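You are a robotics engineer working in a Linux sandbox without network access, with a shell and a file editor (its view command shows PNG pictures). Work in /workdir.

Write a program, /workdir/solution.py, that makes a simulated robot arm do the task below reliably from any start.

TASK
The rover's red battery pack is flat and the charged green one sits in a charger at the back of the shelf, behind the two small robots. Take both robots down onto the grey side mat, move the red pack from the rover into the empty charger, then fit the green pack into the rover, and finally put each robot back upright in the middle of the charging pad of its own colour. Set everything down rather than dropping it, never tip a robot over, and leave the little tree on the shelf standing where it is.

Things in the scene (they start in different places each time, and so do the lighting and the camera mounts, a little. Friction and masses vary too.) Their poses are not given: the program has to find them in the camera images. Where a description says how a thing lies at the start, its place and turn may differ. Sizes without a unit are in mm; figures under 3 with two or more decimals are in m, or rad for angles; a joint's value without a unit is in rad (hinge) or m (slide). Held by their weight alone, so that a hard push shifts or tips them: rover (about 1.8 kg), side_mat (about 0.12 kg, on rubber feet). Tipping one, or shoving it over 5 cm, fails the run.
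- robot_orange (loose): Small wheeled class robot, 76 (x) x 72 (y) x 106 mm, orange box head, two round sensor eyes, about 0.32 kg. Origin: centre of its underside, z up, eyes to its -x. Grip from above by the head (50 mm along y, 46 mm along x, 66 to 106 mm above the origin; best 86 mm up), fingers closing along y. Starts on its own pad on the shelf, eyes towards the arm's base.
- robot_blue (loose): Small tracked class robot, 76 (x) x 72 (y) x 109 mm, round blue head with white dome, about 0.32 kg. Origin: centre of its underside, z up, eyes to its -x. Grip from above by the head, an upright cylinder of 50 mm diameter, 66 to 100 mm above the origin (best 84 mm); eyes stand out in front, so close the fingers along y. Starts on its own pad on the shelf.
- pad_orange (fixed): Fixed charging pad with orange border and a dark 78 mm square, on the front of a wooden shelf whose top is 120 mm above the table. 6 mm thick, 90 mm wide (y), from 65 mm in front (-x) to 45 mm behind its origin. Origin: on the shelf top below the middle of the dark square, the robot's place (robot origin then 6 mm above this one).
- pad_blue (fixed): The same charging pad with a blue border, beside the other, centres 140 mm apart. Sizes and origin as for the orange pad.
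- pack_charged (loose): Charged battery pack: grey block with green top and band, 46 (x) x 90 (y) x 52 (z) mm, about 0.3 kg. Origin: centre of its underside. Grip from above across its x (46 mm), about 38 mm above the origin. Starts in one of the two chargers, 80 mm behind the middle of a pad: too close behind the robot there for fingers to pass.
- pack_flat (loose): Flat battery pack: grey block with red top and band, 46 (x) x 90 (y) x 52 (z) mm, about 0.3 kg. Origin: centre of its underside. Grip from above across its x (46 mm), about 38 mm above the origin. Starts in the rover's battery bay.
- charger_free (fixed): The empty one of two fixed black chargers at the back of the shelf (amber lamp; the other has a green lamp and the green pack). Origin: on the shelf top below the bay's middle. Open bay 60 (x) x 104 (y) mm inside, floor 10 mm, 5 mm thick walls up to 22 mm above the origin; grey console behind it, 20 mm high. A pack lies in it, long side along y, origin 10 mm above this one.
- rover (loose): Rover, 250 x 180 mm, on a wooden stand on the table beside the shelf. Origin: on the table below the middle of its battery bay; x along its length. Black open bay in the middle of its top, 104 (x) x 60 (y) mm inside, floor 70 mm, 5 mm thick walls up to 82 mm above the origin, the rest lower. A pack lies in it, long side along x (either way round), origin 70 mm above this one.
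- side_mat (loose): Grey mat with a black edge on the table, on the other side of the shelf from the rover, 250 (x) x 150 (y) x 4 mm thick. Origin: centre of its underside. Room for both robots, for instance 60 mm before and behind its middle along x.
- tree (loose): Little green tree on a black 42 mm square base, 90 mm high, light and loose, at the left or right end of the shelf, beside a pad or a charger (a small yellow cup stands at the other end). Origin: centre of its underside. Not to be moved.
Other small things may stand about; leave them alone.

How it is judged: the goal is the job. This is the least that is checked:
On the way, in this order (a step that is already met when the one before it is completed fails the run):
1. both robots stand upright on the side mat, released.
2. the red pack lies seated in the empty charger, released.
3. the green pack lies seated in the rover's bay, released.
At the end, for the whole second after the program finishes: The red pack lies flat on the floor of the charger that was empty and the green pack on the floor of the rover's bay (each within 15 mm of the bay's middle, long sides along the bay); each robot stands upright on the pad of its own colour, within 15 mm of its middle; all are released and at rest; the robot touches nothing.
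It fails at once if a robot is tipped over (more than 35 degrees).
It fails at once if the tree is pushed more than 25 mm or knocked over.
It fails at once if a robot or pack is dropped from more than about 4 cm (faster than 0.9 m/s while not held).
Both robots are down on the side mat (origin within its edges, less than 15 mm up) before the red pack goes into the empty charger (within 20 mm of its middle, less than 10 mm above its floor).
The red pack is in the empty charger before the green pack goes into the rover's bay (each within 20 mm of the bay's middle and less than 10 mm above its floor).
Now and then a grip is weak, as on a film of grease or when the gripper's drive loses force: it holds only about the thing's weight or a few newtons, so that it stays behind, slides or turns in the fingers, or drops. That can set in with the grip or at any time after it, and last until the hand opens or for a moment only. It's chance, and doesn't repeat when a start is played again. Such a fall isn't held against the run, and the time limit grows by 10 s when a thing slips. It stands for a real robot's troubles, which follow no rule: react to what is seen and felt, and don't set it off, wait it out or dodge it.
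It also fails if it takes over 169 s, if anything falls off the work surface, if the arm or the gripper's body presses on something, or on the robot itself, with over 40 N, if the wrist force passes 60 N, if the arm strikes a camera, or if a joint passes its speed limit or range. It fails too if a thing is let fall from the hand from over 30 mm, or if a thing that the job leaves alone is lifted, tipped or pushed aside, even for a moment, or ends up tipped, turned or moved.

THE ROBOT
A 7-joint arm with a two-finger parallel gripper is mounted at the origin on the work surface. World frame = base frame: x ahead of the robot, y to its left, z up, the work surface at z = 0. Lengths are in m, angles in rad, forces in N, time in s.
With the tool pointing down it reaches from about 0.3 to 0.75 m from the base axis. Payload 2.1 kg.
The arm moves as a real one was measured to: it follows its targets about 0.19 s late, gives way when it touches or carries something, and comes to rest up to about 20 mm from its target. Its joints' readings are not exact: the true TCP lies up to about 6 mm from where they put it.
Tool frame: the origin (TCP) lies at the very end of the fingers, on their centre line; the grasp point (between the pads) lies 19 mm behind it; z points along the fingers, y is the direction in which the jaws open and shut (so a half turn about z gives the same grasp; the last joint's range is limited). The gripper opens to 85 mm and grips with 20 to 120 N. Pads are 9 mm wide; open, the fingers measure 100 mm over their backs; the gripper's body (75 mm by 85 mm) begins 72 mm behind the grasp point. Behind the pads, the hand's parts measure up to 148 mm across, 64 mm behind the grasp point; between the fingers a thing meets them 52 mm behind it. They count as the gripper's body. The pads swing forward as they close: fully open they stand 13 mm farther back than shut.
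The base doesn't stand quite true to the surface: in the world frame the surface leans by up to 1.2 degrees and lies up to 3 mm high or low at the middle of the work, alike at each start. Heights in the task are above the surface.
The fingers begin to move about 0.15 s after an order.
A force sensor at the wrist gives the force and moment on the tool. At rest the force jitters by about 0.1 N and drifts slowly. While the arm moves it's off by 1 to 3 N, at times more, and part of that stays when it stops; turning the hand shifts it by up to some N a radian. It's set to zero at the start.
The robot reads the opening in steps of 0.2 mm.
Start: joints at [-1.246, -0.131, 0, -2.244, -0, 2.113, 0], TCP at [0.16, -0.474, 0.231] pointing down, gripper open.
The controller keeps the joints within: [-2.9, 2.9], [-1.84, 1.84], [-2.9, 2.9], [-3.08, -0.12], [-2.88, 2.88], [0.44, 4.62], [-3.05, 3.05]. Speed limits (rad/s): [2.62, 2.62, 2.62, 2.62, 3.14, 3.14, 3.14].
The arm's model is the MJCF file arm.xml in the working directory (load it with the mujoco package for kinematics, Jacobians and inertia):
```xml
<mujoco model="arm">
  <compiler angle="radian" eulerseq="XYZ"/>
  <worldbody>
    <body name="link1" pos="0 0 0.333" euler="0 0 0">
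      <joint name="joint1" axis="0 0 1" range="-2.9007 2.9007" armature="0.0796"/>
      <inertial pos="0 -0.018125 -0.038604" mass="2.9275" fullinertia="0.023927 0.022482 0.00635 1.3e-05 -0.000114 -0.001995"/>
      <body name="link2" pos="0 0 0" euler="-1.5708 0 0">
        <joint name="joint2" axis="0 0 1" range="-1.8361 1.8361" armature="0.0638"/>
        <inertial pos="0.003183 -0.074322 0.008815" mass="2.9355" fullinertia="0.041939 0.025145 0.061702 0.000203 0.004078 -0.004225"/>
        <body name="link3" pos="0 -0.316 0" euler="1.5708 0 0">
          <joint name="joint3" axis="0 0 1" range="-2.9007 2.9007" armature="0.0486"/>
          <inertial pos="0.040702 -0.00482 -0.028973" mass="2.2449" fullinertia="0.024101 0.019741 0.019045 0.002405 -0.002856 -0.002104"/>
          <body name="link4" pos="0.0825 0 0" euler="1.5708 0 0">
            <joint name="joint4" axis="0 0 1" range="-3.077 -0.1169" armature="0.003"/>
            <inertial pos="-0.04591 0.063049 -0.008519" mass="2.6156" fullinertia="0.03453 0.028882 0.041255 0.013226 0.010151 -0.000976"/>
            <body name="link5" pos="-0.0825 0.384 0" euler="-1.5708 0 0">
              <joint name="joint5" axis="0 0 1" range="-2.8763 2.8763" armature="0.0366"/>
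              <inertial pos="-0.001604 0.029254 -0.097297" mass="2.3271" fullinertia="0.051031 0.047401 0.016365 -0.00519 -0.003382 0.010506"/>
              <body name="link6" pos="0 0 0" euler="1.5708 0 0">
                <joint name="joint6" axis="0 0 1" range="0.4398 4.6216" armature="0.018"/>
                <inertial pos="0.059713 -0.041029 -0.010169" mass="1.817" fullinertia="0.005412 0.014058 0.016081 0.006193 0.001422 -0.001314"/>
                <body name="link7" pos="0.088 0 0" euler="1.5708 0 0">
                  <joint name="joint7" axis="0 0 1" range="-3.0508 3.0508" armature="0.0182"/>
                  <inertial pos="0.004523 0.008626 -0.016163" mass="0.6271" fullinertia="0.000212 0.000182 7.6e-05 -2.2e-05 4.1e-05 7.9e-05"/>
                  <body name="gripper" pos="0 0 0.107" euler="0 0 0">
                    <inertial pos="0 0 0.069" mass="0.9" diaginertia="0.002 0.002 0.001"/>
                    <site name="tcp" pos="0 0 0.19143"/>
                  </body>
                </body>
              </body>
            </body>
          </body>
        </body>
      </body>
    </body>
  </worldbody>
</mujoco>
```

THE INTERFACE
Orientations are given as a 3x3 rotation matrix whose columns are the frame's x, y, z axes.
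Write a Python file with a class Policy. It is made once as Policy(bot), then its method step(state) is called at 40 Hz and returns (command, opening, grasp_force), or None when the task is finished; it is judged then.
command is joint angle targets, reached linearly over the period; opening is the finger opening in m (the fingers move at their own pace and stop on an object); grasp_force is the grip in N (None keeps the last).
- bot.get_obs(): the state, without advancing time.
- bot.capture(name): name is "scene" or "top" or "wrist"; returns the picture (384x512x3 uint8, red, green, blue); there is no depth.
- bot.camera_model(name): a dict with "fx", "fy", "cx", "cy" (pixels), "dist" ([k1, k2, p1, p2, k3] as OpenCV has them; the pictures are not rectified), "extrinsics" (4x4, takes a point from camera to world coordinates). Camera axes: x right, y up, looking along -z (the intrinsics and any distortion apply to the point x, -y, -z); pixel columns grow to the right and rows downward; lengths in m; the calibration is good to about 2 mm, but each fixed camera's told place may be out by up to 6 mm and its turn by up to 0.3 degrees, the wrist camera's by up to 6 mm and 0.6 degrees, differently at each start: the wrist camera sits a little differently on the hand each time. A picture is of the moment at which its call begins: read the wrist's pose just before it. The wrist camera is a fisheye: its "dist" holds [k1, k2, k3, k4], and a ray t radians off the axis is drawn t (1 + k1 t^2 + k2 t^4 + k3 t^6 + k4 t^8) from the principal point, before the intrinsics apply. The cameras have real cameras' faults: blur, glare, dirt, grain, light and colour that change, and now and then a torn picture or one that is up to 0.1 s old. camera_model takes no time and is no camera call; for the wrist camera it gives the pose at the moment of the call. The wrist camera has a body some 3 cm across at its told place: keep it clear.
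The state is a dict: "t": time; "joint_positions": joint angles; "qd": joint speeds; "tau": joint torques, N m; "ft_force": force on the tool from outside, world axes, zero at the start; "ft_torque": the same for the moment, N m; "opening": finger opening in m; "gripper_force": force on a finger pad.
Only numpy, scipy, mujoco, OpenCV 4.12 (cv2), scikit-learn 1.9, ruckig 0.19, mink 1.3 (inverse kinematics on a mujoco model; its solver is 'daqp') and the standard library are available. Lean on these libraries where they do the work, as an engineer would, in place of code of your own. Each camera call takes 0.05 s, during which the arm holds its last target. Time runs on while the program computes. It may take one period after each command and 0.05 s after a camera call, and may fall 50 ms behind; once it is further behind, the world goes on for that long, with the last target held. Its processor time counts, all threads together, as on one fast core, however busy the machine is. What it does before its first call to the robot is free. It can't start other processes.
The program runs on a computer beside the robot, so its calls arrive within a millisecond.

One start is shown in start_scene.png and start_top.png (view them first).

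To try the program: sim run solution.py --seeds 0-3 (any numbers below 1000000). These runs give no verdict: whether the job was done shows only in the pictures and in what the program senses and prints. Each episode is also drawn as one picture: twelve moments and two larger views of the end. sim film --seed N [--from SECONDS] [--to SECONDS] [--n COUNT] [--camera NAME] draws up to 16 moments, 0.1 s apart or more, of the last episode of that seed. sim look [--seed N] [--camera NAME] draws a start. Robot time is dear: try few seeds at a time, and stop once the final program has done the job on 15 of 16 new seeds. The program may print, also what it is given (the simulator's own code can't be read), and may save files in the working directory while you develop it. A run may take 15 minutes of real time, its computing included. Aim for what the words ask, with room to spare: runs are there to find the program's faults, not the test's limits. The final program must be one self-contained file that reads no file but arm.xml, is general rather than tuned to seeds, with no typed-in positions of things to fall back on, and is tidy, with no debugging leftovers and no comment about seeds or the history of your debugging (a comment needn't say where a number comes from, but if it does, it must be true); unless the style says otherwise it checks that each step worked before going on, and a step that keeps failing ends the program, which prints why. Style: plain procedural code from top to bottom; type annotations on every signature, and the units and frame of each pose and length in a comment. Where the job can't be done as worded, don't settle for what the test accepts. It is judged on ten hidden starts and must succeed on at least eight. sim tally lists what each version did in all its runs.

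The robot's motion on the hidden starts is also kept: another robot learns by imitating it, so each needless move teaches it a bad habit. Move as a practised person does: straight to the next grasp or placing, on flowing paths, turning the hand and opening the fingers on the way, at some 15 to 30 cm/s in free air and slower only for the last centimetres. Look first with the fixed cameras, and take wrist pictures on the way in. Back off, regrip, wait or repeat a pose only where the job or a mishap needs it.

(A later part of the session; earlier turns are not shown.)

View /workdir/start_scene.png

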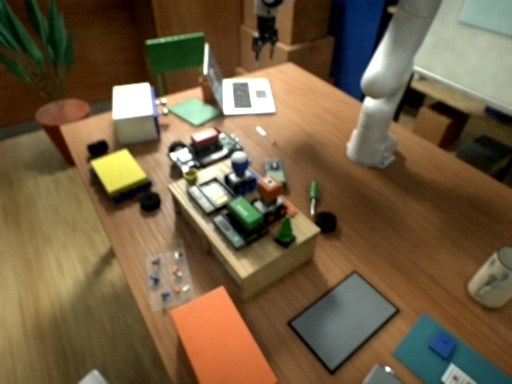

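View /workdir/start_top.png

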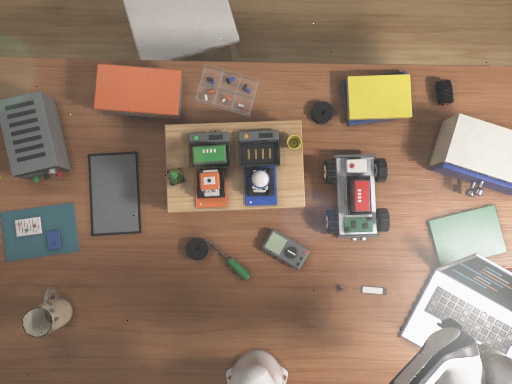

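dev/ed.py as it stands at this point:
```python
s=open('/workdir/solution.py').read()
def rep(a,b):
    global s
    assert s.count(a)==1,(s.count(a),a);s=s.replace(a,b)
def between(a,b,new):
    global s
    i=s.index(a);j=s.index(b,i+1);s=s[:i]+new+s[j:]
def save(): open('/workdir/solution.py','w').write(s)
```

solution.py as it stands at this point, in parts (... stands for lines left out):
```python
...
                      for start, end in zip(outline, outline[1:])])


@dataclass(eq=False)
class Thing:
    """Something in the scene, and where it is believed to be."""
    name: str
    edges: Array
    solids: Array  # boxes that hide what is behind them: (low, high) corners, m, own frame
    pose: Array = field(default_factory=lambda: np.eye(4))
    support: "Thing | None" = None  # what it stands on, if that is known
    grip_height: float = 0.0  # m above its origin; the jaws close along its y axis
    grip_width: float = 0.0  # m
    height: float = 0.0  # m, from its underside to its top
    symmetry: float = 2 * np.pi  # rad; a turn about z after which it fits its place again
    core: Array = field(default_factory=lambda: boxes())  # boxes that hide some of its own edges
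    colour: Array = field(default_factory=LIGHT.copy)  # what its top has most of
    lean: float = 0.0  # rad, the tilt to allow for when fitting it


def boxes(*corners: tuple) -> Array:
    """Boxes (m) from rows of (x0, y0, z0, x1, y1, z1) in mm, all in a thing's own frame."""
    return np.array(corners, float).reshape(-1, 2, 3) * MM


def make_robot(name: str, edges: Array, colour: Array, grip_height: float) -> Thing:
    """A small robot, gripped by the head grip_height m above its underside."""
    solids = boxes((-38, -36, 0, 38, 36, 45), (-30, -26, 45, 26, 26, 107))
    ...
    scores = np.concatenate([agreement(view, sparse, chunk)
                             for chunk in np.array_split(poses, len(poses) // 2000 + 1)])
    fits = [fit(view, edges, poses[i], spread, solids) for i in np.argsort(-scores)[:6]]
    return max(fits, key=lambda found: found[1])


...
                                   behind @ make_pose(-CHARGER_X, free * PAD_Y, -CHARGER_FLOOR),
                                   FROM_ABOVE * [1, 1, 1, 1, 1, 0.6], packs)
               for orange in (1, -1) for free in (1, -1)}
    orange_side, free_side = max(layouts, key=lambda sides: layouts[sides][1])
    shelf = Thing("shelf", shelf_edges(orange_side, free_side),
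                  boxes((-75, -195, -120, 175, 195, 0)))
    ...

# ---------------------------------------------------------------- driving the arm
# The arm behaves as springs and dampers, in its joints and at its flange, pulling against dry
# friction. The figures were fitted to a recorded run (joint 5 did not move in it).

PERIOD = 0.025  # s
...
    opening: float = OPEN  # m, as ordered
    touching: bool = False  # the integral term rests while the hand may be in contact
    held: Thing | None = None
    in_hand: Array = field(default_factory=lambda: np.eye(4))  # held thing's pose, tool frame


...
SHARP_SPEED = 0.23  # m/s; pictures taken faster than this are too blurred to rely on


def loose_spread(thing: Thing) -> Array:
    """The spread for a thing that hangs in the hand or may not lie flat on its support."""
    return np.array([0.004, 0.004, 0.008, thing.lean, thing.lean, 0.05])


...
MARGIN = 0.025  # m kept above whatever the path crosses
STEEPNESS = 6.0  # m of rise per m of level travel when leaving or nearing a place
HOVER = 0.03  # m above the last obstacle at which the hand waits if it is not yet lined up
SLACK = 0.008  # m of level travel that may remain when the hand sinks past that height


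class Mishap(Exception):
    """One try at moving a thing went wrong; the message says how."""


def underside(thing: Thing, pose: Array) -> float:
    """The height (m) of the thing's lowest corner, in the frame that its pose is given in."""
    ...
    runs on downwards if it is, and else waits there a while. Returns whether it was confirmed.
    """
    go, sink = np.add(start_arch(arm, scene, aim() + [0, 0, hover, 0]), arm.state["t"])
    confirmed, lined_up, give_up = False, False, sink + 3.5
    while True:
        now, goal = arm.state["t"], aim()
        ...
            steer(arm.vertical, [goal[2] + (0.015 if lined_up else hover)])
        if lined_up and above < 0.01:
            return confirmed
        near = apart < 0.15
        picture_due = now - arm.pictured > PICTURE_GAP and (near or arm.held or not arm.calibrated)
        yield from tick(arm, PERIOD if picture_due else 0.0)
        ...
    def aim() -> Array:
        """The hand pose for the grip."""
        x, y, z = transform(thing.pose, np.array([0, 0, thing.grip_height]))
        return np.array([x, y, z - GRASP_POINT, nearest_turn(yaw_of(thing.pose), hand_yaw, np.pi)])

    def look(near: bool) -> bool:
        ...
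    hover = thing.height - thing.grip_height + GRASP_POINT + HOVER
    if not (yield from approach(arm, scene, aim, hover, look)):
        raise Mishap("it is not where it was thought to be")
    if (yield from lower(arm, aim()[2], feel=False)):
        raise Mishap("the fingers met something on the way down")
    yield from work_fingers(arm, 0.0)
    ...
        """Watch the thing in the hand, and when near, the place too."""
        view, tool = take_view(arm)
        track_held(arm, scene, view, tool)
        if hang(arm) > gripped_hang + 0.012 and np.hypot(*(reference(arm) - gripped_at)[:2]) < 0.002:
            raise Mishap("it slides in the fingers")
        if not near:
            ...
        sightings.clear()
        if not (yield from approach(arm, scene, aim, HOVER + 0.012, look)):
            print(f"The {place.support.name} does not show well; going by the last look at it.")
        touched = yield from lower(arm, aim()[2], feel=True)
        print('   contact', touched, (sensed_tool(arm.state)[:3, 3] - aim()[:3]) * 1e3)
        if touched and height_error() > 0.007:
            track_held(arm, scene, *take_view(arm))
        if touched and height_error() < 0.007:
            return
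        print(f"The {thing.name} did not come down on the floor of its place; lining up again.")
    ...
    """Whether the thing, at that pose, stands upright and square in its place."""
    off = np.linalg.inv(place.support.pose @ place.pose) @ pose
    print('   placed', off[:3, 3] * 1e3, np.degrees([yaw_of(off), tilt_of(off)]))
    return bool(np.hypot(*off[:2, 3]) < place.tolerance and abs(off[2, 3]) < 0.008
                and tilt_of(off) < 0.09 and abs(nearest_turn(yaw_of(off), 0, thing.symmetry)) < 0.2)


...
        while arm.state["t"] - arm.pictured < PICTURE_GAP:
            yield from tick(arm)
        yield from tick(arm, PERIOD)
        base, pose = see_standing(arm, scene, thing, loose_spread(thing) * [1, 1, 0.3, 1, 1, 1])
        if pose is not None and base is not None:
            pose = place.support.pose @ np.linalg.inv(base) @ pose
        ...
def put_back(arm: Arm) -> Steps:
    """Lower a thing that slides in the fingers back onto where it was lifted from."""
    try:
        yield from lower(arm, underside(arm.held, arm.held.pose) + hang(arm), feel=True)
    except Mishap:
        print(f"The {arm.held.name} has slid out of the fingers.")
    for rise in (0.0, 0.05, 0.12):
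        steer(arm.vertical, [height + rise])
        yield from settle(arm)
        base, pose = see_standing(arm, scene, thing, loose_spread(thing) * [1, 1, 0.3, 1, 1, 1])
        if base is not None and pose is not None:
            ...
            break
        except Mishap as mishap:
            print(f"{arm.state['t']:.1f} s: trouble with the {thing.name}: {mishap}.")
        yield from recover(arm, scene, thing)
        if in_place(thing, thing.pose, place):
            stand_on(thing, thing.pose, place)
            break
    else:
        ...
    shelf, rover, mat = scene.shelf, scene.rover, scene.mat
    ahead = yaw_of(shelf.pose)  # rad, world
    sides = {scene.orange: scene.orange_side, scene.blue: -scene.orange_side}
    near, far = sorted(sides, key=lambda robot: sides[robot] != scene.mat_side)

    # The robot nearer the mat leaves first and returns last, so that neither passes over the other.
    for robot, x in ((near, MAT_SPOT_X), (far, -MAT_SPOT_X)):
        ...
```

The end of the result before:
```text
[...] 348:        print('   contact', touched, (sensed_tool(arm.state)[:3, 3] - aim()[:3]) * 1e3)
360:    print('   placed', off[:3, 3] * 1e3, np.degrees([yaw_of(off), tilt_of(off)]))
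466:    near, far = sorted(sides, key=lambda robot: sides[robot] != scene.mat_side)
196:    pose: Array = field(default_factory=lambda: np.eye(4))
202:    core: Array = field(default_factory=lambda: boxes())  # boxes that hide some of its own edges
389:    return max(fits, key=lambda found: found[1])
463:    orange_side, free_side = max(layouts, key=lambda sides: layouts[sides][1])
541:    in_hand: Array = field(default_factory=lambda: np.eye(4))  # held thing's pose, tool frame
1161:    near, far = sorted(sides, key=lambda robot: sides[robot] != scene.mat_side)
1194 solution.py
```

```bash
cd /workdir; cat > dev/e8.py <<'E'
import ed,re
from ed import *
ed.s=re.sub(r"\n *print\('   [^\n]*","",ed.s)
rep('pose: Array = field(default_factory=lambda: np.eye(4))','pose: Array = field(default_factory=np.eye(4).copy)')
rep('in_hand: Array = field(default_factory=lambda: np.eye(4))','in_hand: Array = field(default_factory=np.eye(4).copy)')
rep('default_factory=lambda: boxes())  # boxes that hide some of its own edges','default_factory=boxes)  # boxes as above that hide its own far edges')
between('def boxes','def make_robot','')
rep('@dataclass(eq=False)','''def boxes(*corners: tuple) -> Array:
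    """Boxes (m) from rows of (x0, y0, z0, x1, y1, z1) in mm, all in a thing's own frame."""
    return np.array(corners, float).reshape(-1, 2, 3) * MM


@dataclass(eq=False)''')
rep('max(fits, key=lambda found: found[1])','fits[np.argmax([score for _, score in fits])]')
rep('max(layouts, key=lambda sides: layouts[sides][1])','list(layouts)[np.argmax([score for _, score in layouts.values()])]')
rep('''    near, far = sorted(sides, key=lambda robot: sides[robot] != scene.mat_side)
''','''    near, far = sides if scene.orange_side == scene.mat_side else reversed(sides)
''')
rep('''        return np.array([x, y, z - GRASP_POINT, nearest_turn(yaw_of(thing.pose), hand_yaw, np.pi)])''','''        yaw = nearest_turn(yaw_of(thing.pose), hand_yaw, thing.symmetry)
        return np.array([x, y, z - GRASP_POINT, yaw])''')
rep('''        yield from recover(arm, scene, thing)
''','''        yield from recover(arm, scene, thing)
        hand_yaw = np.clip(hand_yaw, -0.6, 0.6)  # keeps the last joint in range however it lies
''')
between('def lower','# ----','''def lower(arm: Arm, z: float) -> Steps:
    """Sink the open hand to z (m, world), or creep on through z until the held thing stands.

    Stops when the force rises or the hand lags, and returns whether it did.
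    """
    felt = deque([arm.state["ft_force"][2]], maxlen=16)  # N, upwards
    if arm.held:
        steer(arm.vertical, [z + CREEP_ABOVE], -CREEP)
    else:
        steer(arm.vertical, [z])
    stop_at = -(CREEP_ABOVE + CREEP_BELOW) / CREEP if arm.held else FINGER_DELAY  # s left to go
    while time_left(arm.vertical) > stop_at:
        arm.touching = time_left(arm.vertical) < 0
        yield from tick(arm)
        check_grip(arm)
        felt.append(arm.state["ft_force"][2])
        height = sensed_tool(arm.state)[2, 3]
        lag = height - reference(arm)[2] + DELAY * arm.vertical.profile.current_velocity[0]  # m
        creeping = arm.held and time_left(arm.vertical) < 0.2
        rise = min(felt[-1], felt[-2]) - np.median(felt)
        if rise > (SET_DOWN_FORCE if creeping else KNOCK_FORCE) or lag > MOST_LAG:
            arm.vertical, arm.touching = vertical_motion(height), False
            return True
    if arm.held:
        arm.vertical, arm.touching = vertical_motion(reference(arm)[2]), False
    return False


''')
rep('''sinks past that height
''','''sinks past that height
NEAR = 0.15  # m, level distance from which a goal is looked at
PATIENCE = 3.5  # s from starting down until the hand gives up waiting for a good look
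CREEP_ABOVE, CREEP_BELOW = 0.006, 0.015  # m around the expected touch that are crept through
SET_DOWN_FORCE, KNOCK_FORCE = 3.5, 7.0  # N of rise that mean a touch: creeping, and faster
MOST_LAG = 0.012  # m behind the reference that also mean a touch
''')
rep('sink + 3.5','sink + PATIENCE');rep('apart < 0.15','apart < NEAR')
rep('lower(arm, aim()[2], feel=False)','lower(arm, aim()[2])');rep('lower(arm, aim()[2], feel=True)','lower(arm, aim()[2])');rep('+ hang(arm), feel=True)','+ hang(arm))')
rep('''TRIES = 4
''','''TRIES = 4
MOST_SLIDE = 0.012  # m that a thing may slide in the fingers as it is lifted
SEATED = 0.007  # m above its floor at which a thing is not resting on a wall (those are 12 mm up)
''')
rep('''        if hang(arm) > gripped_hang + 0.012 and np.hypot(*(reference(arm) - gripped_at)[:2]) < 0.002:''','''        still_above = np.hypot(*(reference(arm) - gripped_at)[:2]) < 2 * MM
        if still_above and hang(arm) > gripped_hang + MOST_SLIDE:''')
rep('height_error() > 0.007','height_error() > SEATED');rep('height_error() < 0.007','height_error() <= SEATED')
rep('''    return bool(np.hypot(*off[:2, 3]) < place.tolerance and abs(off[2, 3]) < 0.008
                and tilt_of(off) < 0.09 and abs(nearest_turn(yaw_of(off), 0, thing.symmetry)) < 0.2)''','''    turn = abs(nearest_turn(yaw_of(off), 0, thing.symmetry))
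    return bool(np.hypot(*off[:2, 3]) < place.tolerance and abs(off[2, 3]) < 8 * MM
                and tilt_of(off) < np.radians(5) and turn < np.radians(12))''')
rep('''def loose_spread(thing: Thing) -> Array:
    """The spread for a thing that hangs in the hand or may not lie flat on its support."""
    return np.array([0.004, 0.004, 0.008, thing.lean, thing.lean, 0.05])''','''def loose_spread(thing: Thing, height: float = 0.008) -> Array:
    """The spread for a thing that may not lie flat, its height known to within that (m)."""
    return np.array([0.004, 0.004, height, thing.lean, thing.lean, 0.05])''')
ed.s=ed.s.replace('loose_spread(thing) * [1, 1, 0.3, 1, 1, 1]','loose_spread(thing, 2.4 * MM)')
rep("(joint 5 did not move in it)","(joint 5 stood still: its are estimates)")
save()
E
python dev/e8.py; awk 'length>100{print FILENAME": "FNR}' solution.py; sed -n '395,1200p' solution.py | head -c 29000
```

```bash
cd /workdir; sed -n '/^def lower/,$p' solution.py
```

```text
solution.py: 885
    amount = sample(view.image, project(view, poses[:, :3, 3] + ring)).mean(0) @ thing.colour
    return poses[np.argsort(-amount)[:count]]


def turned(poses: Array, turns: Array) -> Array:
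    """Each of the poses turned about its own z axis by each of the turns (rad)."""
    return np.concatenate([poses @ make_pose(0, 0, 0, turn) for turn in turns])


# ---------------------------------------------------------------- the scene from above

SHELF_HEIGHT = 0.120  # m above the table
PAD_Y, PAD_TOP = 0.070, 0.006  # m, shelf frame
CHARGER_X, CHARGER_FLOOR = 0.080, 0.010  # m, shelf frame
ROVER_FLOOR = 0.070  # m, rover frame
MAT_SPOT_X, MAT_TOP = 0.060, 0.004  # m, mat frame
FROM_ABOVE = np.array([0.006, 0.006, 0.001, 0.003, 0.003, 0.06])  # spread: m, m, m, rad, rad, rad
GOOD_FIT = 0.35  # agreement from which a thing counts as seen where it must be
SURE_FIT = 0.5  # the same, for a robot or pack that may be elsewhere
ON_THE_SHELF = boxes((-75, 145, 0, 175, 195, 90), (-75, -195, 0, 175, -145, 90),  # tree or cup
                     (45, -127, 0, 143, 127, 22))  # chargers; all in the shelf frame
ROVER_BODY = boxes((-125, -90, 0, 125, 90, 85))  # rover frame
CLUTTER_HEIGHT = 0.05  # m above the table, allowed for the small things lying about


@dataclass
class Scene:
    """The things of the job. A side is +1 for the shelf's left (+y) and -1 for its right."""
    shelf: Thing
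    rover: Thing
    mat: Thing
    orange: Thing
    blue: Thing
    red: Thing
    green: Thing
    orange_side: int
    free_side: int
    mat_side: int


def all_things(scene: Scene) -> list[Thing]:
    """Every thing of the job."""
    return [scene.shelf, scene.rover, scene.mat, scene.orange, scene.blue, scene.red, scene.green]


def accept(thing: Thing, found: tuple[Array, float]) -> None:
    """Take a fitted pose as the thing's own, provided that the fit is good."""
    if found[1] < GOOD_FIT:
        raise JobFailed(f"cannot find the {thing.name} in the top picture")
    thing.pose = found[0]


def find_scene(view: View) -> Scene:
    """Find the packs by colour, the shelf and rover around them, then the robots and the mat."""
    red, green = make_pack("red pack", RED), make_pack("green pack", GREEN)
    for pack, floor in ((red, ROVER_FLOOR), (green, SHELF_HEIGHT + CHARGER_FLOOR)):
        reachable = pose_grid(make_pose(0.53, 0, floor), (0.27, 0.58), 0.005, np.zeros(1))
        poses = turned(most_coloured(view, reachable, pack, 500),
                       np.radians(np.arange(0, 180, 7.5)))
        pose = search(view, pack.edges, poses, FROM_ABOVE, [])[0]
        accept(pack, search(view, pack.edges, turned(pose[None], [0, np.pi]), FROM_ABOVE, []))
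    packs = [(pack.pose, pack.solids) for pack in (red, green)]

    behind = make_pose(*green.pose[:3, 3], nearest_turn(yaw_of(green.pose) + np.pi / 2, 0, np.pi))
    layouts = {(orange, free): fit(view, shelf_edges(orange, free),
                                   behind @ make_pose(-CHARGER_X, free * PAD_Y, -CHARGER_FLOOR),
                                   FROM_ABOVE * [1, 1, 1, 1, 1, 0.6], packs)
               for orange in (1, -1) for free in (1, -1)}
    orange_side, free_side = list(layouts)[np.argmax([score for _, score in layouts.values()])]
    shelf = Thing("shelf", shelf_edges(orange_side, free_side),
                  boxes((-75, -195, -120, 175, 195, 0)))
    accept(shelf, layouts[orange_side, free_side])

    rover = Thing("rover", rover_edges(), boxes())
    poses = turned((red.pose @ make_pose(0, 0, -ROVER_FLOOR))[None], [0, np.pi])
    accept(rover, search(view, rover.edges, poses, FROM_ABOVE, packs))

    orange = make_robot("orange robot", orange_robot_edges(), ORANGE, 0.086)
    blue = make_robot("blue robot", blue_robot_edges(), STEEL, 0.084)
    for robot, side in ((orange, orange_side), (blue, -orange_side)):
        on_pad = shelf.pose @ make_pose(0, side * PAD_Y, PAD_TOP)
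        accept(robot, fit(view, robot.edges, on_pad, FROM_ABOVE, []))
    orange.support = blue.support = green.support = shelf
    red.support = rover

    mat = Thing("mat", mat_edges(), boxes())
    mat_side = -1 if transform(np.linalg.inv(shelf.pose), rover.pose[:3, 3])[1] > 0 else 1
    beside = shelf.pose @ make_pose(0, mat_side * 0.38, -SHELF_HEIGHT)
    poses = pose_grid(beside, (0.15, 0.13), 0.007, np.radians(np.arange(-20, 21, 4)))
    accept(mat, search(view, mat.edges, poses, FROM_ABOVE, []))
    return Scene(shelf, rover, mat, orange, blue, red, green, orange_side, free_side, mat_side)


# ---------------------------------------------------------------- driving the arm
# The arm behaves as springs and dampers, in its joints and at its flange, pulling against dry
# friction. The figures were fitted to a recorded run (joint 5 stood still: its are estimates).

PERIOD = 0.025  # s
DELAY = 0.095  # s from a command until the springs feel it
JOINT_STIFFNESS = np.diag([40.0, 30, 50, 24, 35, 24, 8])  # N m/rad
JOINT_DAMPING = np.diag([5.5, 6.8, 5, 5.4, 3, 2.4, 0.9])  # N m s/rad
FLANGE_STIFFNESS = np.diag([390.0] * 3 + [15.0] * 3)  # N/m, N m/rad
FLANGE_DAMPING = np.diag([35.0] * 3 + [2.0] * 3)  # N s/m, N m s/rad
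FRICTION = np.array([0.93, 1.15, 0.75, 0.93, 0.6, 0.69, 0.49])  # N m
SAG = np.array([-0.5, -1.9, 0.35, 1.05, 0, -0.1, 0])  # N m that the springs must hold at rest

CRUISE, CLIMB, CREEP = 0.27, 0.22, 0.03  # m/s: level, vertical, into contact
TURN_RATE = 1.3  # rad/s
OPEN, GRIP_FORCE = 0.085, 60.0  # m, N
FINGER_DELAY = 0.15  # s from an order until the fingers move
GRASP_POINT = 0.019  # m behind the TCP
WEIGHT = 3.0  # N, about that of a robot or a pack

MODEL = mujoco.MjModel.from_xml_path("arm.xml")
READINGS = mink.Configuration(MODEL)
REACH_TASK = mink.FrameTask("tcp", "site", position_cost=1.0, orientation_cost=1.0)
ELBOW_TASK = mink.PostureTask(MODEL, cost=[0, 0, 0.05, 0, 0, 0, 0])
ELBOW_TASK.set_target(np.zeros(7))
JOINT_LIMITS = [mink.ConfigurationLimit(MODEL, min_distance_from_limits=0.1)]


@dataclass
class Motion:
    """A jerk-limited reference along some axes (m or rad, world)."""
    profile: ruckig.InputParameter  # its present state, target and limits
    trajectory: ruckig.Trajectory
    time: float = 0.0  # s along the trajectory


@dataclass
class Arm:
    """The arm's reference motion, and what it holds and last sensed."""
    bot: Any
    state: dict[str, Any]
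    level: Motion  # the hand's x, y and yaw
    vertical: Motion  # the TCP's z
    joints: mink.Configuration  # joint angles of the reference
    history: deque  # recent (time s, joint angles rad) of the reference
    trim: Array  # N m, the integral term
    lens: dict[str, Any]  # of the wrist camera
    mount: Array  # the wrist camera's pose in the tool frame
    calibrated: bool = False  # whether the mount has been checked against the fingers
    pictured: float = 0.0  # s, when the last wrist picture was taken
    opening: float = OPEN  # m, as ordered
    touching: bool = False  # the integral term rests while the hand may be in contact
    held: Thing | None = None
    in_hand: Array = field(default_factory=np.eye(4).copy)  # held thing's pose, tool frame


def sensed_tool(state: dict[str, Any]) -> Array:
    """The tool's pose according to the joint readings."""
    READINGS.update(state["joint_positions"])
    return READINGS.get_transform_frame_to_world("tcp", "site").as_matrix()


def replan(motion: Motion) -> None:
    """Plan from the present state to the target, in a straight line where that is possible."""
    planner = ruckig.Ruckig(motion.profile.degrees_of_freedom)
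    try:
        motion.profile.synchronization = ruckig.Synchronization.Phase
        planner.calculate(motion.profile, motion.trajectory)
    except ruckig.RuckigError:  # it cannot always synchronise very short moves
        motion.profile.synchronization = ruckig.Synchronization.No
        planner.calculate(motion.profile, motion.trajectory)
    motion.time = 0.0


def make_motion(position: list, speed: list, acceleration: list) -> Motion:
    """A motion that rests at position, with limits per axis (m or rad, and s)."""
    profile = ruckig.InputParameter(len(position))
    profile.current_position = profile.target_position = position
    profile.max_velocity, profile.max_acceleration = speed, acceleration
    profile.max_jerk = [5 * limit for limit in acceleration]
    motion = Motion(profile, ruckig.Trajectory(len(position)))
    replan(motion)
    return motion


def level_motion(hand: Array, speed: float = CRUISE) -> Motion:
    """The level motion, at rest at a hand pose, with a speed limit (m/s) along x and y."""
    return make_motion([hand[0], hand[1], hand[3]], [speed, speed, TURN_RATE], [0.55, 0.55, 3.0])


def vertical_motion(z: float) -> Motion:
    """The vertical motion, at rest at z (m, world)."""
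    return make_motion([z], [CLIMB], [0.65])


def steer(motion: Motion, target: list, arrival: float = 0.0) -> None:
    """Head for a target (m or rad, world); with an arrival speed, run on through it."""
    profile, speeds = motion.profile, [arrival] * len(target)
    if profile.target_position != target or profile.target_velocity != speeds:
        profile.target_position, profile.target_velocity = target, speeds
        replan(motion)


def brake(motion: Motion) -> None:
    """Come to rest without turning back."""
    profile = motion.profile
    speed, limit = np.array(profile.current_velocity), np.array(profile.max_acceleration)
    distance = speed * (np.abs(speed) / (2 * limit) + limit / profile.max_jerk)
    steer(motion, list(profile.current_position + distance))


def time_left(motion: Motion) -> float:
    """Time (s) until the motion reaches its target."""
    return motion.trajectory.duration - motion.time


def head_for(arm: Arm, hand: Array) -> None:
    """Make the level motion run to a hand pose's x, y and yaw."""
    steer(arm.level, [hand[0], hand[1], hand[3]])


def make_arm(bot: Any) -> Arm:
    """Start the reference where the arm stands."""
    state, lens = bot.get_obs(), bot.camera_model("wrist")
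    tool, angles = sensed_tool(state), state["joint_positions"]
    return Arm(bot, state, level_motion(np.r_[tool[:3, 3], yaw_of(tool)]),
               vertical_motion(tool[2, 3]), mink.Configuration(MODEL, angles),
               deque([(state["t"] - PERIOD, angles)], maxlen=10), SAG.copy(), lens,
               np.linalg.inv(tool) @ lens["extrinsics"])


def reference(arm: Arm) -> Array:
    """The hand pose that the reference has reached."""
    x, y, yaw = arm.level.profile.current_position
    return np.array([x, y, arm.vertical.profile.current_position[0], yaw])


def joint_rates(arm: Arm) -> Array:
    """The reference's joint speeds (rad/s) and accelerations (rad/s^2), the elbow kept still."""
    jacobian = np.zeros((6, 7))
    mujoco.mj_jacSite(MODEL, arm.joints.data, jacobian[:3], jacobian[3:], MODEL.site("tcp").id)
    jacobian[:, 2] = 0
    level, vertical = arm.level.profile, arm.vertical.profile
    rates = [(level.current_velocity, vertical.current_velocity),
             (level.current_acceleration, vertical.current_acceleration)]
    twists = np.array([[x, y, z, 0, 0, yaw] for (x, y, yaw), (z,) in rates])
    return np.linalg.solve(jacobian.T @ jacobian + 1e-4 * np.eye(7), jacobian.T @ twists.T).T


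def joint_command(arm: Arm, lead: float) -> Array:
    """Joint targets (rad) that make the soft, late arm follow the reference, lead s ahead."""
    times, angles = (np.array(column) for column in zip(*arm.history))
    due = np.array([np.interp(arm.state["t"] - DELAY, times, joint) for joint in angles.T])
    error = due - arm.state["joint_positions"]
    speed, acceleration = joint_rates(arm)
    jacobian = np.zeros((6, 7))
    mujoco.mj_jacBody(MODEL, arm.joints.data, jacobian[:3], jacobian[3:], MODEL.body("gripper").id)
    stiffness = JOINT_STIFFNESS + jacobian.T @ FLANGE_STIFFNESS @ jacobian
    damping = JOINT_DAMPING + jacobian.T @ FLANGE_DAMPING @ jacobian
    if not arm.touching:
        arm.trim = np.clip(arm.trim + 1.5 * PERIOD * stiffness @ error, SAG - 2.5, SAG + 2.5)
    torque = (arm.joints.get_inertia_matrix() @ acceleration + damping @ speed + arm.trim
              + 0.85 * FRICTION * np.tanh((speed + 4 * error) / 0.015)
              + (WEIGHT * jacobian[2] if arm.held else 0))
    return arm.joints.q + lead * speed + 0.6 * error + np.linalg.solve(stiffness, torque)


def tick(arm: Arm, lead: float = 0.0) -> Steps:
    """Advance the reference by the time gone by and send one command.

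    The command runs lead s ahead, which evens out the hold of a camera call after it.
    """
    arm.state = arm.bot.get_obs()
    elapsed = float(np.clip(arm.state["t"] - arm.history[-1][0], PERIOD, 4 * PERIOD))
    for motion in (arm.level, arm.vertical):
        motion.time += elapsed
        (motion.profile.current_position, motion.profile.current_velocity,
         motion.profile.current_acceleration) = motion.trajectory.at_time(motion.time)
    REACH_TASK.set_target(mink.SE3.from_matrix(tool_pose(reference(arm))))
    for _ in range(2):
        step = mink.solve_ik(arm.joints, [REACH_TASK, ELBOW_TASK], 1.0, "daqp", 1e-5,
                             limits=JOINT_LIMITS)
        arm.joints.integrate_inplace(step, 1.0)
    arm.history.append((arm.state["t"], arm.joints.q))
    yield joint_command(arm, lead), arm.opening, GRIP_FORCE
    arm.state = arm.bot.get_obs()


def settle(arm: Arm) -> Steps:
    """Let the present motion run to its end."""
    while max(time_left(arm.level), time_left(arm.vertical)) > -DELAY:
        yield from tick(arm)


def work_fingers(arm: Arm, opening: float) -> Steps:
    """Order an opening (m) and wait until the fingers are about there or stopped on something."""
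    arm.opening, arm.touching = opening, True
    began, recent = arm.state["t"], deque(maxlen=4)
    while arm.state["t"] - began < 1.5:
        yield from tick(arm)
        recent.append(arm.state["opening"])
        stopped = arm.state["t"] - began > 0.4 and np.ptp(recent) < 0.0005
        squeezing = opening < recent[-1] and arm.state["gripper_force"] > 0.8 * GRIP_FORCE
        if stopped or squeezing or abs(recent[-1] - opening) < 0.015:
            break
    arm.touching = False


# ---------------------------------------------------------------- looking with the wrist camera
# Spreads: how far the truth may lie from what is believed; m, m, m, rad, rad, rad, world axes.

FIXTURE = np.array([0.009, 0.009, 0.006, 0.008, 0.008, 0.02])
STANDING = np.array([0.004, 0.004, 0.001, 0.005, 0.005, 0.05])
MOUNT = np.array([0.003, 0.003, 0.004, 0.005, 0.005, 0.005])
PICTURE_GAP = 0.14  # s at least between wrist pictures
SHARP_SPEED = 0.23  # m/s; pictures taken faster than this are too blurred to rely on


def loose_spread(thing: Thing, height: float = 0.008) -> Array:
    """The spread for a thing that may not lie flat, its height known to within that (m)."""
    return np.array([0.004, 0.004, height, thing.lean, thing.lean, 0.05])


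def take_view(arm: Arm) -> tuple[View, Array]:
    """A wrist picture and the tool's pose at that moment."""
    state = arm.bot.get_obs()
    tool, arm.pictured = sensed_tool(state), state["t"]
    return make_view(arm.bot.capture("wrist"), arm.lens, tool @ arm.mount, LOWEST_FREE_ROW), tool


def calibrate_mount(arm: Arm, pictures: list[Array]) -> None:
    """Correct the wrist camera's mount from where the open fingers show in its pictures."""
    view = make_view(np.mean(pictures, 0, dtype=np.float32), arm.lens, arm.mount)
    edges = finger_edges()
    poses = np.concatenate([pose_grid(make_pose(0, 0, z), (0.008, 0.008), 0.001, np.zeros(1))
                            for z in np.arange(-0.008, 0.009, 0.002)])
    start = poses[np.argmax(agreement(view, edges[::3], poses))]
    fingers = refine(view, edges, start, np.eye(4), MOUNT)
    if agreement(view, edges, fingers[None])[0] > GOOD_FIT:
        arm.mount = np.linalg.inv(fingers) @ arm.mount
    else:
        print("The fingers do not show well; keeping the wrist camera's told place.")
    arm.calibrated = True


def in_the_way(arm: Arm, scene: Scene, tool: Array, of: Thing) -> list[Solid]:
    """What may hide a thing from the wrist camera, with the tool at that pose."""
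    half = arm.state["opening"] / 2 / MM
    fingers = boxes((-8, half, -70, 6, half + 25, 0), (-8, -half - 25, -70, 6, -half, 0))
    return [(tool, fingers)] + [(tool @ arm.in_hand if thing is arm.held else thing.pose,
                                 thing.solids) for thing in all_things(scene) if thing is not of]


def see(arm: Arm, scene: Scene, view: View, tool: Array, thing: Thing, prior: Array,
        spread: Array) -> Array | None:
    """The thing's pose in a wrist picture, or None if it does not show near the prior pose."""
    solids = in_the_way(arm, scene, tool, thing) + [(prior, thing.core)]
    pose, score = fit(view, thing.edges, prior, spread, solids)
    loose = thing.grip_width > 0 and thing is not arm.held
    return pose if score > (SURE_FIT if loose else GOOD_FIT) else None


def see_standing(arm: Arm, scene: Scene, thing: Thing,
                 spread: Array) -> tuple[Array | None, Array | None]:
    """Picture the thing's support and the thing on it; their poses, None for what does not show."""
    view, tool = take_view(arm)
    base = thing.support and see(arm, scene, view, tool, thing.support, thing.support.pose, FIXTURE)
    if base is None:
        return None, see(arm, scene, view, tool, thing, thing.pose, loose_spread(thing))
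    prior = base @ np.linalg.inv(thing.support.pose) @ thing.pose
    return base, see(arm, scene, view, tool, thing, prior, spread)


def shift_support(scene: Scene, support: Thing, pose: Array) -> None:
    """Give a support a better pose, and with it all that stands on it."""
    for thing in all_things(scene):
        if thing.support is support:
            thing.pose = pose @ np.linalg.inv(support.pose) @ thing.pose
    support.pose = pose


def track_held(arm: Arm, scene: Scene, view: View, tool: Array) -> None:
    """Update where the held thing sits between the fingers; it may have slid down."""
    slid = np.array([nudge(tool @ arm.in_hand, np.array([0, 0, -drop, 0, 0, 0]))
                     for drop in np.arange(0, 0.036, 0.004)])
    prior = slid[np.argmax(agreement(view, arm.held.edges, slid))]
    pose = see(arm, scene, view, tool, arm.held, prior, loose_spread(arm.held))
    if pose is not None:
        arm.in_hand = np.linalg.inv(tool) @ pose


def agrees(sightings: list[Array], point: Array) -> bool:
    """Note a sighted point (m, world); say whether an earlier sighting bears it out.

    One picture alone may be torn or old.
    """
    borne_out = any(np.linalg.norm((point - earlier) * [1, 1, 0.6]) < 0.0025
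                    for earlier in sightings)
    sightings.append(point)
    return borne_out


def ground_height(scene: Scene, points: Array) -> Array:
    """Roughly how high (m, world) a thing would lie at each (x, y) of points (m, world)."""
    heights = np.full(len(points), scene.mat.pose[2, 3])
    for thing, (low, high), floor in ((scene.rover, ROVER_BODY[0], ROVER_FLOOR - 0.01),
                                      (scene.shelf, scene.shelf.solids[0], PAD_TOP)):
        local = (points - thing.pose[:2, 3]) @ thing.pose[:2, :2]
        heights[np.all((local > low[:2]) & (local < high[:2]), 1)] = thing.pose[2, 3] + floor
    return heights


def search_below(arm: Arm, scene: Scene, thing: Thing) -> Array | None:
    """The pose of a thing that lies top up, turned any way, somewhere below the hand."""
    view, tool = take_view(arm)
    grid = pose_grid(make_pose(*tool[:3, 3], yaw_of(thing.pose)), (0.16, 0.2), 0.003, np.zeros(1))
    grid[:, 2, 3] = ground_height(scene, grid[:, :2, 3])
    poses = most_coloured(view, grid, thing, 900)
    raised = poses.copy()
    raised[:, 2, 3] += 0.015
    poses = turned(np.concatenate([poses, raised]), np.radians(np.arange(-90, 90, 10)))
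    solids, spread = in_the_way(arm, scene, tool, thing), loose_spread(thing) * [1, 1, 1, 1, 1, 2]
    pose, _ = search(view, thing.edges, poses, spread, solids)
    either_way = turned(pose[None], np.arange(0, 2 * np.pi, thing.symmetry))
    pose, score = search(view, thing.edges, either_way, spread, solids + [(pose, thing.core)])
    return pose if score > SURE_FIT else None


# ---------------------------------------------------------------- paths

HAND_RADIUS = 0.075  # m, level reach of the hand and its load around the TCP
MARGIN = 0.025  # m kept above whatever the path crosses
STEEPNESS = 6.0  # m of rise per m of level travel when leaving or nearing a place
HOVER = 0.03  # m above the last obstacle at which the hand waits if it is not yet lined up
SLACK = 0.008  # m of level travel that may remain when the hand sinks past that height
NEAR = 0.15  # m, level distance from which a goal is looked at
PATIENCE = 3.5  # s from starting down until the hand gives up waiting for a good look
CREEP_ABOVE, CREEP_BELOW = 0.006, 0.015  # m around the expected touch that are crept through
SET_DOWN_FORCE, KNOCK_FORCE = 3.5, 7.0  # N of rise that mean a touch: creeping, and faster
MOST_LAG = 0.012  # m behind the reference that also mean a touch


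class Mishap(Exception):
    """One try at moving a thing went wrong; the message says how."""


def underside(thing: Thing, pose: Array) -> float:
    """The height (m) of the thing's lowest corner, in the frame that its pose is given in."""
    low, high = thing.solids[0]
    return float(pose[2, 3] + np.minimum(pose[2, :3] * low, pose[2, :3] * high).sum())


def hang(arm: Arm) -> float:
    """How far (m) the held thing reaches below the TCP."""
    return -underside(arm.held, tool_pose(np.zeros(4)) @ arm.in_hand) if arm.held else 0.0


def skyline(arm: Arm, scene: Scene, path: Array) -> Array:
    """The lowest safe TCP height (m, world) at each (x, y) of a path (m, world)."""
    solids = [(scene.shelf.pose, ON_THE_SHELF), (scene.rover.pose, ROVER_BODY)]
    solids += [(thing.pose, thing.solids) for thing in all_things(scene) if thing is not arm.held]
    tops = np.full(len(path), scene.mat.pose[2, 3] + CLUTTER_HEIGHT)
    for pose, corners in solids:
        local = (path - pose[:2, 3]) @ upright(pose)[:2, :2]
        for low, high in corners:
            near = np.linalg.norm(local - np.clip(local, low[:2], high[:2]), axis=1) < HAND_RADIUS
            tops = np.maximum(tops, near * (pose[2, 3] + high[2]))
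    return tops + MARGIN + hang(arm)


def passing_times(motion: Motion, heights: Array) -> Array:
    """When (s from now) a vertical motion passes each of the heights (m, world)."""
    times = np.linspace(0, max(time_left(motion), 0), 40)
    passed = np.array([motion.trajectory.at_time(motion.time + t)[0][0] for t in times])
    order = np.argsort(passed, kind="stable")
    return np.interp(heights, passed[order], times[order])


def start_arch(arm: Arm, scene: Scene, goal: Array) -> tuple[float, float]:
    """Start up an arch over the skyline to a hand pose; up, across and down overlap.

    Returns when (s from now) to start across and when to start down.
    """
    start = reference(arm)
    way = np.abs(goal[:2] - start[:2]) + 1e-6
    across = level_motion(start, CRUISE * way.max() / np.linalg.norm(way))
    arm.level.profile.max_velocity = across.profile.max_velocity
    steer(across, [goal[0], goal[1], goal[3]])
    times = np.linspace(0, time_left(across), 60)
    path = np.array([across.trajectory.at_time(t)[0][:2] for t in times])
    needed = skyline(arm, scene, path)
    for end in (start, goal):
        needed = np.minimum(needed, end[2] + STEEPNESS * np.linalg.norm(path - end[:2], axis=1))
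    top = max(needed.max(), start[2], goal[2] + min(0.02, 0.2 * way.max()))
    steer(arm.vertical, [top])
    down = vertical_motion(top)
    steer(down, [goal[2]])
    go = np.max(passing_times(arm.vertical, needed) - times, where=needed > start[2] + MM, initial=0)
    sink = np.max(times - passing_times(down, needed), where=needed > goal[2] + MM,
                  initial=times[-1] - time_left(down))
    return go, go + sink


def still_held(arm: Arm) -> bool:
    """Whether the fingers are still kept apart by the thing they gripped."""
    return arm.held is not None and arm.state["opening"] > arm.held.grip_width - 0.008


def check_grip(arm: Arm) -> None:
    """Notice when the held thing has left the fingers."""
    if arm.held and not still_held(arm):
        raise Mishap("it slipped out of the fingers")


def approach(arm: Arm, scene: Scene, aim: Callable[[], Array], hover: float,
             look: Callable[[bool], bool]) -> Steps:
    """Arch over and down towards the hand pose aim(), as far as hover m above it.

    look(near) is called now and then on the way and says whether the aim is confirmed. The hand
    runs on downwards if it is, and else waits there a while. Returns whether it was confirmed.
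    """
    go, sink = np.add(start_arch(arm, scene, aim() + [0, 0, hover, 0]), arm.state["t"])
    confirmed, lined_up, give_up = False, False, sink + PATIENCE
    while True:
        now, goal = arm.state["t"], aim()
        off = reference(arm) - goal
        above = max(off[2] - hover, 0)
        apart = np.hypot(off[0], off[1]) + 0.1 * abs(off[3])  # m, counting the turn still to make
        lined_up |= now >= sink and (confirmed or now > give_up) and apart < SLACK + 0.3 * above
        if now >= go:
            head_for(arm, goal)
        if now >= sink:
            steer(arm.vertical, [goal[2] + (0.015 if lined_up else hover)])
        if lined_up and above < 0.01:
            return confirmed
        near = apart < NEAR
        picture_due = now - arm.pictured > PICTURE_GAP and (near or arm.held or not arm.calibrated)
        yield from tick(arm, PERIOD if picture_due else 0.0)
        check_grip(arm)
        if picture_due:
            sharp = np.hypot(*arm.level.profile.current_velocity[:2]) < SHARP_SPEED
            confirmed |= look(near) and sharp


def lower(arm: Arm, z: float) -> Steps:
    """Sink the open hand to z (m, world), or creep on through z until the held thing stands.

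    Stops when the force rises or the hand lags, and returns whether it did.
    """
    felt = deque([arm.state["ft_force"][2]], maxlen=16)  # N, upwards
    if arm.held:
        steer(arm.vertical, [z + CREEP_ABOVE], -CREEP)
    else:
        steer(arm.vertical, [z])
    stop_at = -(CREEP_ABOVE + CREEP_BELOW) / CREEP if arm.held else FINGER_DELAY  # s left to go
    while time_left(arm.vertical) > stop_at:
        arm.touching = time_left(arm.vertical) < 0
        yield from tick(arm)
        check_grip(arm)
        felt.append(arm.state["ft_force"][2])
        height = sensed_tool(arm.state)[2, 3]
        lag = height - reference(arm)[2] + DELAY * arm.vertical.profile.current_velocity[0]  # m
        creeping = arm.held and time_left(arm.vertical) < 0.2
        rise = min(felt[-1], felt[-2]) - np.median(felt)
        if rise > (SET_DOWN_FORCE if creeping else KNOCK_FORCE) or lag > MOST_LAG:
            arm.vertical, arm.touching = vertical_motion(height), False
            return True
    if arm.held:
        arm.vertical, arm.touching = vertical_motion(reference(arm)[2]), False
    return False


# ---------------------------------------------------------------- picking and placing

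TRIES = 4
MOST_SLIDE = 0.012  # m that a thing may slide in the fingers as it is lifted
SEATED = 0.007  # m above its floor at which a thing is not resting on a wall (those are 12 mm up)


@dataclass
class Place:
    """Where a thing is to go."""
    name: str
    support: Thing
    pose: Array  # of the thing, in the support's frame
    tolerance: float  # m, level distance within which it counts as well placed
    hand_yaw: float  # rad, world; the hand's yaw there, roughly


def pick(arm: Arm, scene: Scene, thing: Thing, hand_yaw: float) -> Steps:
    """Go to the thing, looking at it on the way in, and grip it with the hand near hand_yaw."""
    sightings, finger_pictures = [], []

    def aim() -> Array:
        """The hand pose for the grip."""
        x, y, z = transform(thing.pose, np.array([0, 0, thing.grip_height]))
        yaw = nearest_turn(yaw_of(thing.pose), hand_yaw, thing.symmetry)
        return np.array([x, y, z - GRASP_POINT, yaw])

    def look(near: bool) -> bool:
        """Picture the fingers at first, and the thing when near."""
        if not arm.calibrated:
            arm.pictured = arm.state["t"]
            finger_pictures.append(arm.bot.capture("wrist"))
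            if len(finger_pictures) == 6:
                calibrate_mount(arm, finger_pictures)
            return False
        base, pose = see_standing(arm, scene, thing, STANDING)
        if pose is None or not agrees(sightings, pose[:3, 3]):
            return False
        if base is not None:
            shift_support(scene, thing.support, base)
        thing.pose = pose
        return True

    hover = thing.height - thing.grip_height + GRASP_POINT + HOVER
    if
```

```text
def lower(arm: Arm, z: float) -> Steps:
    """Sink the open hand to z (m, world), or creep on through z until the held thing stands.

    Stops when the force rises or the hand lags, and returns whether it did.
    """
    felt = deque([arm.state["ft_force"][2]], maxlen=16)  # N, upwards
    if arm.held:
        steer(arm.vertical, [z + CREEP_ABOVE], -CREEP)
    else:
        steer(arm.vertical, [z])
    stop_at = -(CREEP_ABOVE + CREEP_BELOW) / CREEP if arm.held else FINGER_DELAY  # s left to go
    while time_left(arm.vertical) > stop_at:
        arm.touching = time_left(arm.vertical) < 0
        yield from tick(arm)
        check_grip(arm)
        felt.append(arm.state["ft_force"][2])
        height = sensed_tool(arm.state)[2, 3]
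        lag = height - reference(arm)[2] + DELAY * arm.vertical.profile.current_velocity[0]  # m
        creeping = arm.held and time_left(arm.vertical) < 0.2
        rise = min(felt[-1], felt[-2]) - np.median(felt)
        if rise > (SET_DOWN_FORCE if creeping else KNOCK_FORCE) or lag > MOST_LAG:
            arm.vertical, arm.touching = vertical_motion(height), False
            return True
    if arm.held:
        arm.vertical, arm.touching = vertical_motion(reference(arm)[2]), False
    return False


# ---------------------------------------------------------------- picking and placing

TRIES = 4
MOST_SLIDE = 0.012  # m that a thing may slide in the fingers as it is lifted
SEATED = 0.007  # m above its floor at which a thing is not resting on a wall (those are 12 mm up)


@dataclass
class Place:
    """Where a thing is to go."""
    name: str
    support: Thing
    pose: Array  # of the thing, in the support's frame
    tolerance: float  # m, level distance within which it counts as well placed
    hand_yaw: float  # rad, world; the hand's yaw there, roughly


def pick(arm: Arm, scene: Scene, thing: Thing, hand_yaw: float) -> Steps:
    """Go to the thing, looking at it on the way in, and grip it with the hand near hand_yaw."""
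    sightings, finger_pictures = [], []

    def aim() -> Array:
        """The hand pose for the grip."""
        x, y, z = transform(thing.pose, np.array([0, 0, thing.grip_height]))
        yaw = nearest_turn(yaw_of(thing.pose), hand_yaw, thing.symmetry)
        return np.array([x, y, z - GRASP_POINT, yaw])

    def look(near: bool) -> bool:
        """Picture the fingers at first, and the thing when near."""
        if not arm.calibrated:
            arm.pictured = arm.state["t"]
            finger_pictures.append(arm.bot.capture("wrist"))
            if len(finger_pictures) == 6:
                calibrate_mount(arm, finger_pictures)
            return False
        base, pose = see_standing(arm, scene, thing, STANDING)
        if pose is None or not agrees(sightings, pose[:3, 3]):
            return False
        if base is not None:
            shift_support(scene, thing.support, base)
        thing.pose = pose
        return True

    hover = thing.height - thing.grip_height + GRASP_POINT + HOVER
    if not (yield from approach(arm, scene, aim, hover, look)):
        raise Mishap("it is not where it was thought to be")
    if (yield from lower(arm, aim()[2])):
        raise Mishap("the fingers met something on the way down")
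    yield from work_fingers(arm, 0.0)
    if abs(arm.state["opening"] - thing.grip_width) > 0.006:
        raise Mishap("the fingers did not close on it squarely")
    if arm.state["gripper_force"] < 0.3 * GRIP_FORCE:
        raise Mishap("the grip is too weak")
    gripped = make_pose(*aim()[:2], aim()[2] + GRASP_POINT - thing.grip_height, yaw_of(thing.pose))
    arm.held, arm.in_hand = thing, np.linalg.inv(sensed_tool(arm.state)) @ gripped


def carry(arm: Arm, scene: Scene, place: Place) -> Steps:
    """Carry the held thing to its place and lower it until it stands there."""
    thing, gripped_at, gripped_hang = arm.held, reference(arm), hang(arm)
    sightings = []

    def aim() -> Array:
        """The hand pose that puts the thing, as it now sits in the hand, in its place."""
        target = place.support.pose @ place.pose
        held = tool_pose(np.zeros(4)) @ arm.in_hand
        yaw = nearest_turn(yaw_of(target) - yaw_of(held), place.hand_yaw, thing.symmetry)
        x, y, _ = target[:3, 3] - transform(make_pose(0, 0, 0, yaw), held[:3, 3])
        return np.array([x, y, target[2, 3] + hang(arm), yaw])

    def look(near: bool) -> bool:
        """Watch the thing in the hand, and when near, the place too."""
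        view, tool = take_view(arm)
        track_held(arm, scene, view, tool)
        still_above = np.hypot(*(reference(arm) - gripped_at)[:2]) < 2 * MM
        if still_above and hang(arm) > gripped_hang + MOST_SLIDE:
            raise Mishap("it slides in the fingers")
        if not near:
            return False
        base = see(arm, scene, view, tool, place.support, place.support.pose, FIXTURE)
        if base is None or not agrees(sightings, (base @ place.pose)[:3, 3]):
            return False
        shift_support(scene, place.support, base)
        return True

    def height_error() -> float:
        """How far (m) the thing is above the floor of its place."""
        return sensed_tool(arm.state)[2, 3] - aim()[2]

    for _ in range(TRIES):
        sightings.clear()
        if not (yield from approach(arm, scene, aim, HOVER + 0.012, look)):
            print(f"The {place.support.name} does not show well; going by the last look at it.")
        touched = yield from lower(arm, aim()[2])
        if touched and height_error() > SEATED:
            track_held(arm, scene, *take_view(arm))
        if touched and height_error() <= SEATED:
            return
        print(f"The {thing.name} did not come down on the floor of its place; lining up again.")
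    raise JobFailed(f"the {thing.name} will not sit down {place.name}")


def in_place(thing: Thing, pose: Array, place: Place) -> bool:
    """Whether the thing, at that pose, stands upright and square in its place."""
    off = np.linalg.inv(place.support.pose @ place.pose) @ pose
    turn = abs(nearest_turn(yaw_of(off), 0, thing.symmetry))
    return bool(np.hypot(*off[:2, 3]) < place.tolerance and abs(off[2, 3]) < 8 * MM
                and tilt_of(off) < np.radians(5) and turn < np.radians(12))


def stand_on(thing: Thing, pose: Array, place: Place) -> None:
    """Note that the thing stands flat on the floor of its place, at that pose."""
    local = np.linalg.inv(place.support.pose) @ pose
    thing.pose = place.support.pose @ make_pose(*local[:2, 3], place.pose[2, 3], yaw_of(local))
    thing.support = place.support


def let_go(arm: Arm, scene: Scene, place: Place) -> Steps:
    """Open the fingers, rise clear, and see on the way that the thing stands well in its place."""
    thing, arm.held = arm.held, None
    stand_on(thing, sensed_tool(arm.state) @ arm.in_hand, place)
    yield from work_fingers(arm, OPEN)
    steer(arm.vertical, [thing.pose[2, 3] + thing.height + HOVER])
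    for _ in range(6):
        while arm.state["t"] - arm.pictured < PICTURE_GAP:
            yield from tick(arm)
        yield from tick(arm, PERIOD)
        base, pose = see_standing(arm, scene, thing, loose_spread(thing, 2.4 * MM))
        if pose is not None and base is not None:
            pose = place.support.pose @ np.linalg.inv(base) @ pose
        if pose is not None and in_place(thing, pose, place):
            stand_on(thing, pose, place)
            return
    raise Mishap("it is not seen standing well in its place")


def put_back(arm: Arm) -> Steps:
    """Lower a thing that slides in the fingers back onto where it was lifted from."""
    try:
        yield from lower(arm, underside(arm.held, arm.held.pose) + hang(arm))
    except Mishap:
        print(f"The {arm.held.name} has slid out of the fingers.")


def recover(arm: Arm, scene: Scene, thing: Thing) -> Steps:
    """After a mishap, stop, open the hand and find the thing again."""
    brake(arm.level)
    if still_held(arm):
        yield from put_back(arm)
    arm.held = None
    if arm.vertical.profile.current_velocity[0] < 0:
        arm.vertical = vertical_motion(sensed_tool(arm.state)[2, 3])
    brake(arm.vertical)
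    yield from work_fingers(arm, OPEN)
    ground = ground_height(scene, reference(arm)[None, :2])[0]
    height = max(arm.vertical.profile.target_position[0], ground + thing.height + HOVER)
    for rise in (0.0, 0.05, 0.12):
        steer(arm.vertical, [height + rise])
        yield from settle(arm)
        base, pose = see_standing(arm, scene, thing, loose_spread(thing, 2.4 * MM))
        if base is not None and pose is not None:
            shift_support(scene, thing.support, base)
            thing.pose = pose
            return
        pose = search_below(arm, scene, thing)
        if pose is not None:
            thing.pose, thing.support = pose, None
            return
    raise JobFailed(f"cannot find the {thing.name} lying top up")


def move(arm: Arm, scene: Scene, thing: Thing, hand_yaw: float, place: Place) -> Steps:
    """Bring a thing to its place, gripping it with the hand near hand_yaw (rad, world)."""
    for _ in range(TRIES):
        try:
            yield from pick(arm, scene, thing, hand_yaw)
            yield from carry(arm, scene, place)
            yield from let_go(arm, scene, place)
            break
        except Mishap as mishap:
            print(f"{arm.state['t']:.1f} s: trouble with the {thing.name}: {mishap}.")
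        yield from recover(arm, scene, thing)
        hand_yaw = np.clip(hand_yaw, -0.6, 0.6)  # keeps the last joint in range however it lies
        if in_place(thing, thing.pose, place):
            stand_on(thing, thing.pose, place)
            break
    else:
        raise JobFailed(f"the {thing.name} is still not {place.name} after {TRIES} tries")
    print(f"{arm.state['t']:.1f} s: the {thing.name} is {place.name}.")


# ---------------------------------------------------------------- the job

def look_from_above(bot: Any) -> Scene:
    """Find everything in the median of a few top pictures, taking more if that fails."""
    lens, pictures = bot.camera_model("top"), []
    while True:
        pictures += [bot.capture("top") for _ in range(3)]
        try:
            return find_scene(make_view(np.median(pictures, 0), lens, lens["extrinsics"], blur=0.6))
        except JobFailed:
            if len(pictures) >= 3 * TRIES:
                raise


def swap_battery(bot: Any) -> Steps:
    """The whole job, in order."""
    scene = look_from_above(bot)
    arm = make_arm(bot)
    shelf, rover, mat = scene.shelf, scene.rover, scene.mat
    ahead = yaw_of(shelf.pose)  # rad, world
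    sides = {scene.orange: scene.orange_side, scene.blue: -scene.orange_side}
    near, far = sides if scene.orange_side == scene.mat_side else reversed(sides)

    # The robot nearer the mat leaves first and returns last, so that neither passes over the other.
    for robot, x in ((near, MAT_SPOT_X), (far, -MAT_SPOT_X)):
        spot = Place("on the mat", mat, make_pose(x, 0, MAT_TOP), 0.02, ahead)
        yield from move(arm, scene, robot, ahead, spot)

    # Over the chargers the hand is turned so that its camera is towards the shelf's middle.
    across = ahead + scene.free_side * np.pi / 2  # rad, world
    bay = make_pose(CHARGER_X, scene.free_side * PAD_Y, CHARGER_FLOOR, np.pi / 2)
    yield from move(arm, scene, scene.red, ahead,
                    Place("in the empty charger", shelf, bay, 0.011, across))
    yield from move(arm, scene, scene.green, across,
                    Place("in the rover", rover, make_pose(0, 0, ROVER_FLOOR), 0.011, ahead))

    for robot in (far, near):
        pad = Place("on its pad", shelf, make_pose(0, sides[robot] * PAD_Y, PAD_TOP), 0.009, ahead)
        yield from move(arm, scene, robot, ahead, pad)
    yield from settle(arm)


class Policy:
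    """Runs the job one command at a time."""

    def __init__(self, bot: Any) -> None:
        self.job = swap_battery(bot)

    def step(self, state: dict[str, Any]) -> Command | None:
        """The next command, or None once the job is done or has failed."""
        try:
            return next(self.job, None)
        except JobFailed as failure:
            print(f"Stopped at {state['t']:.1f} s: {failure}.")
            return None
```

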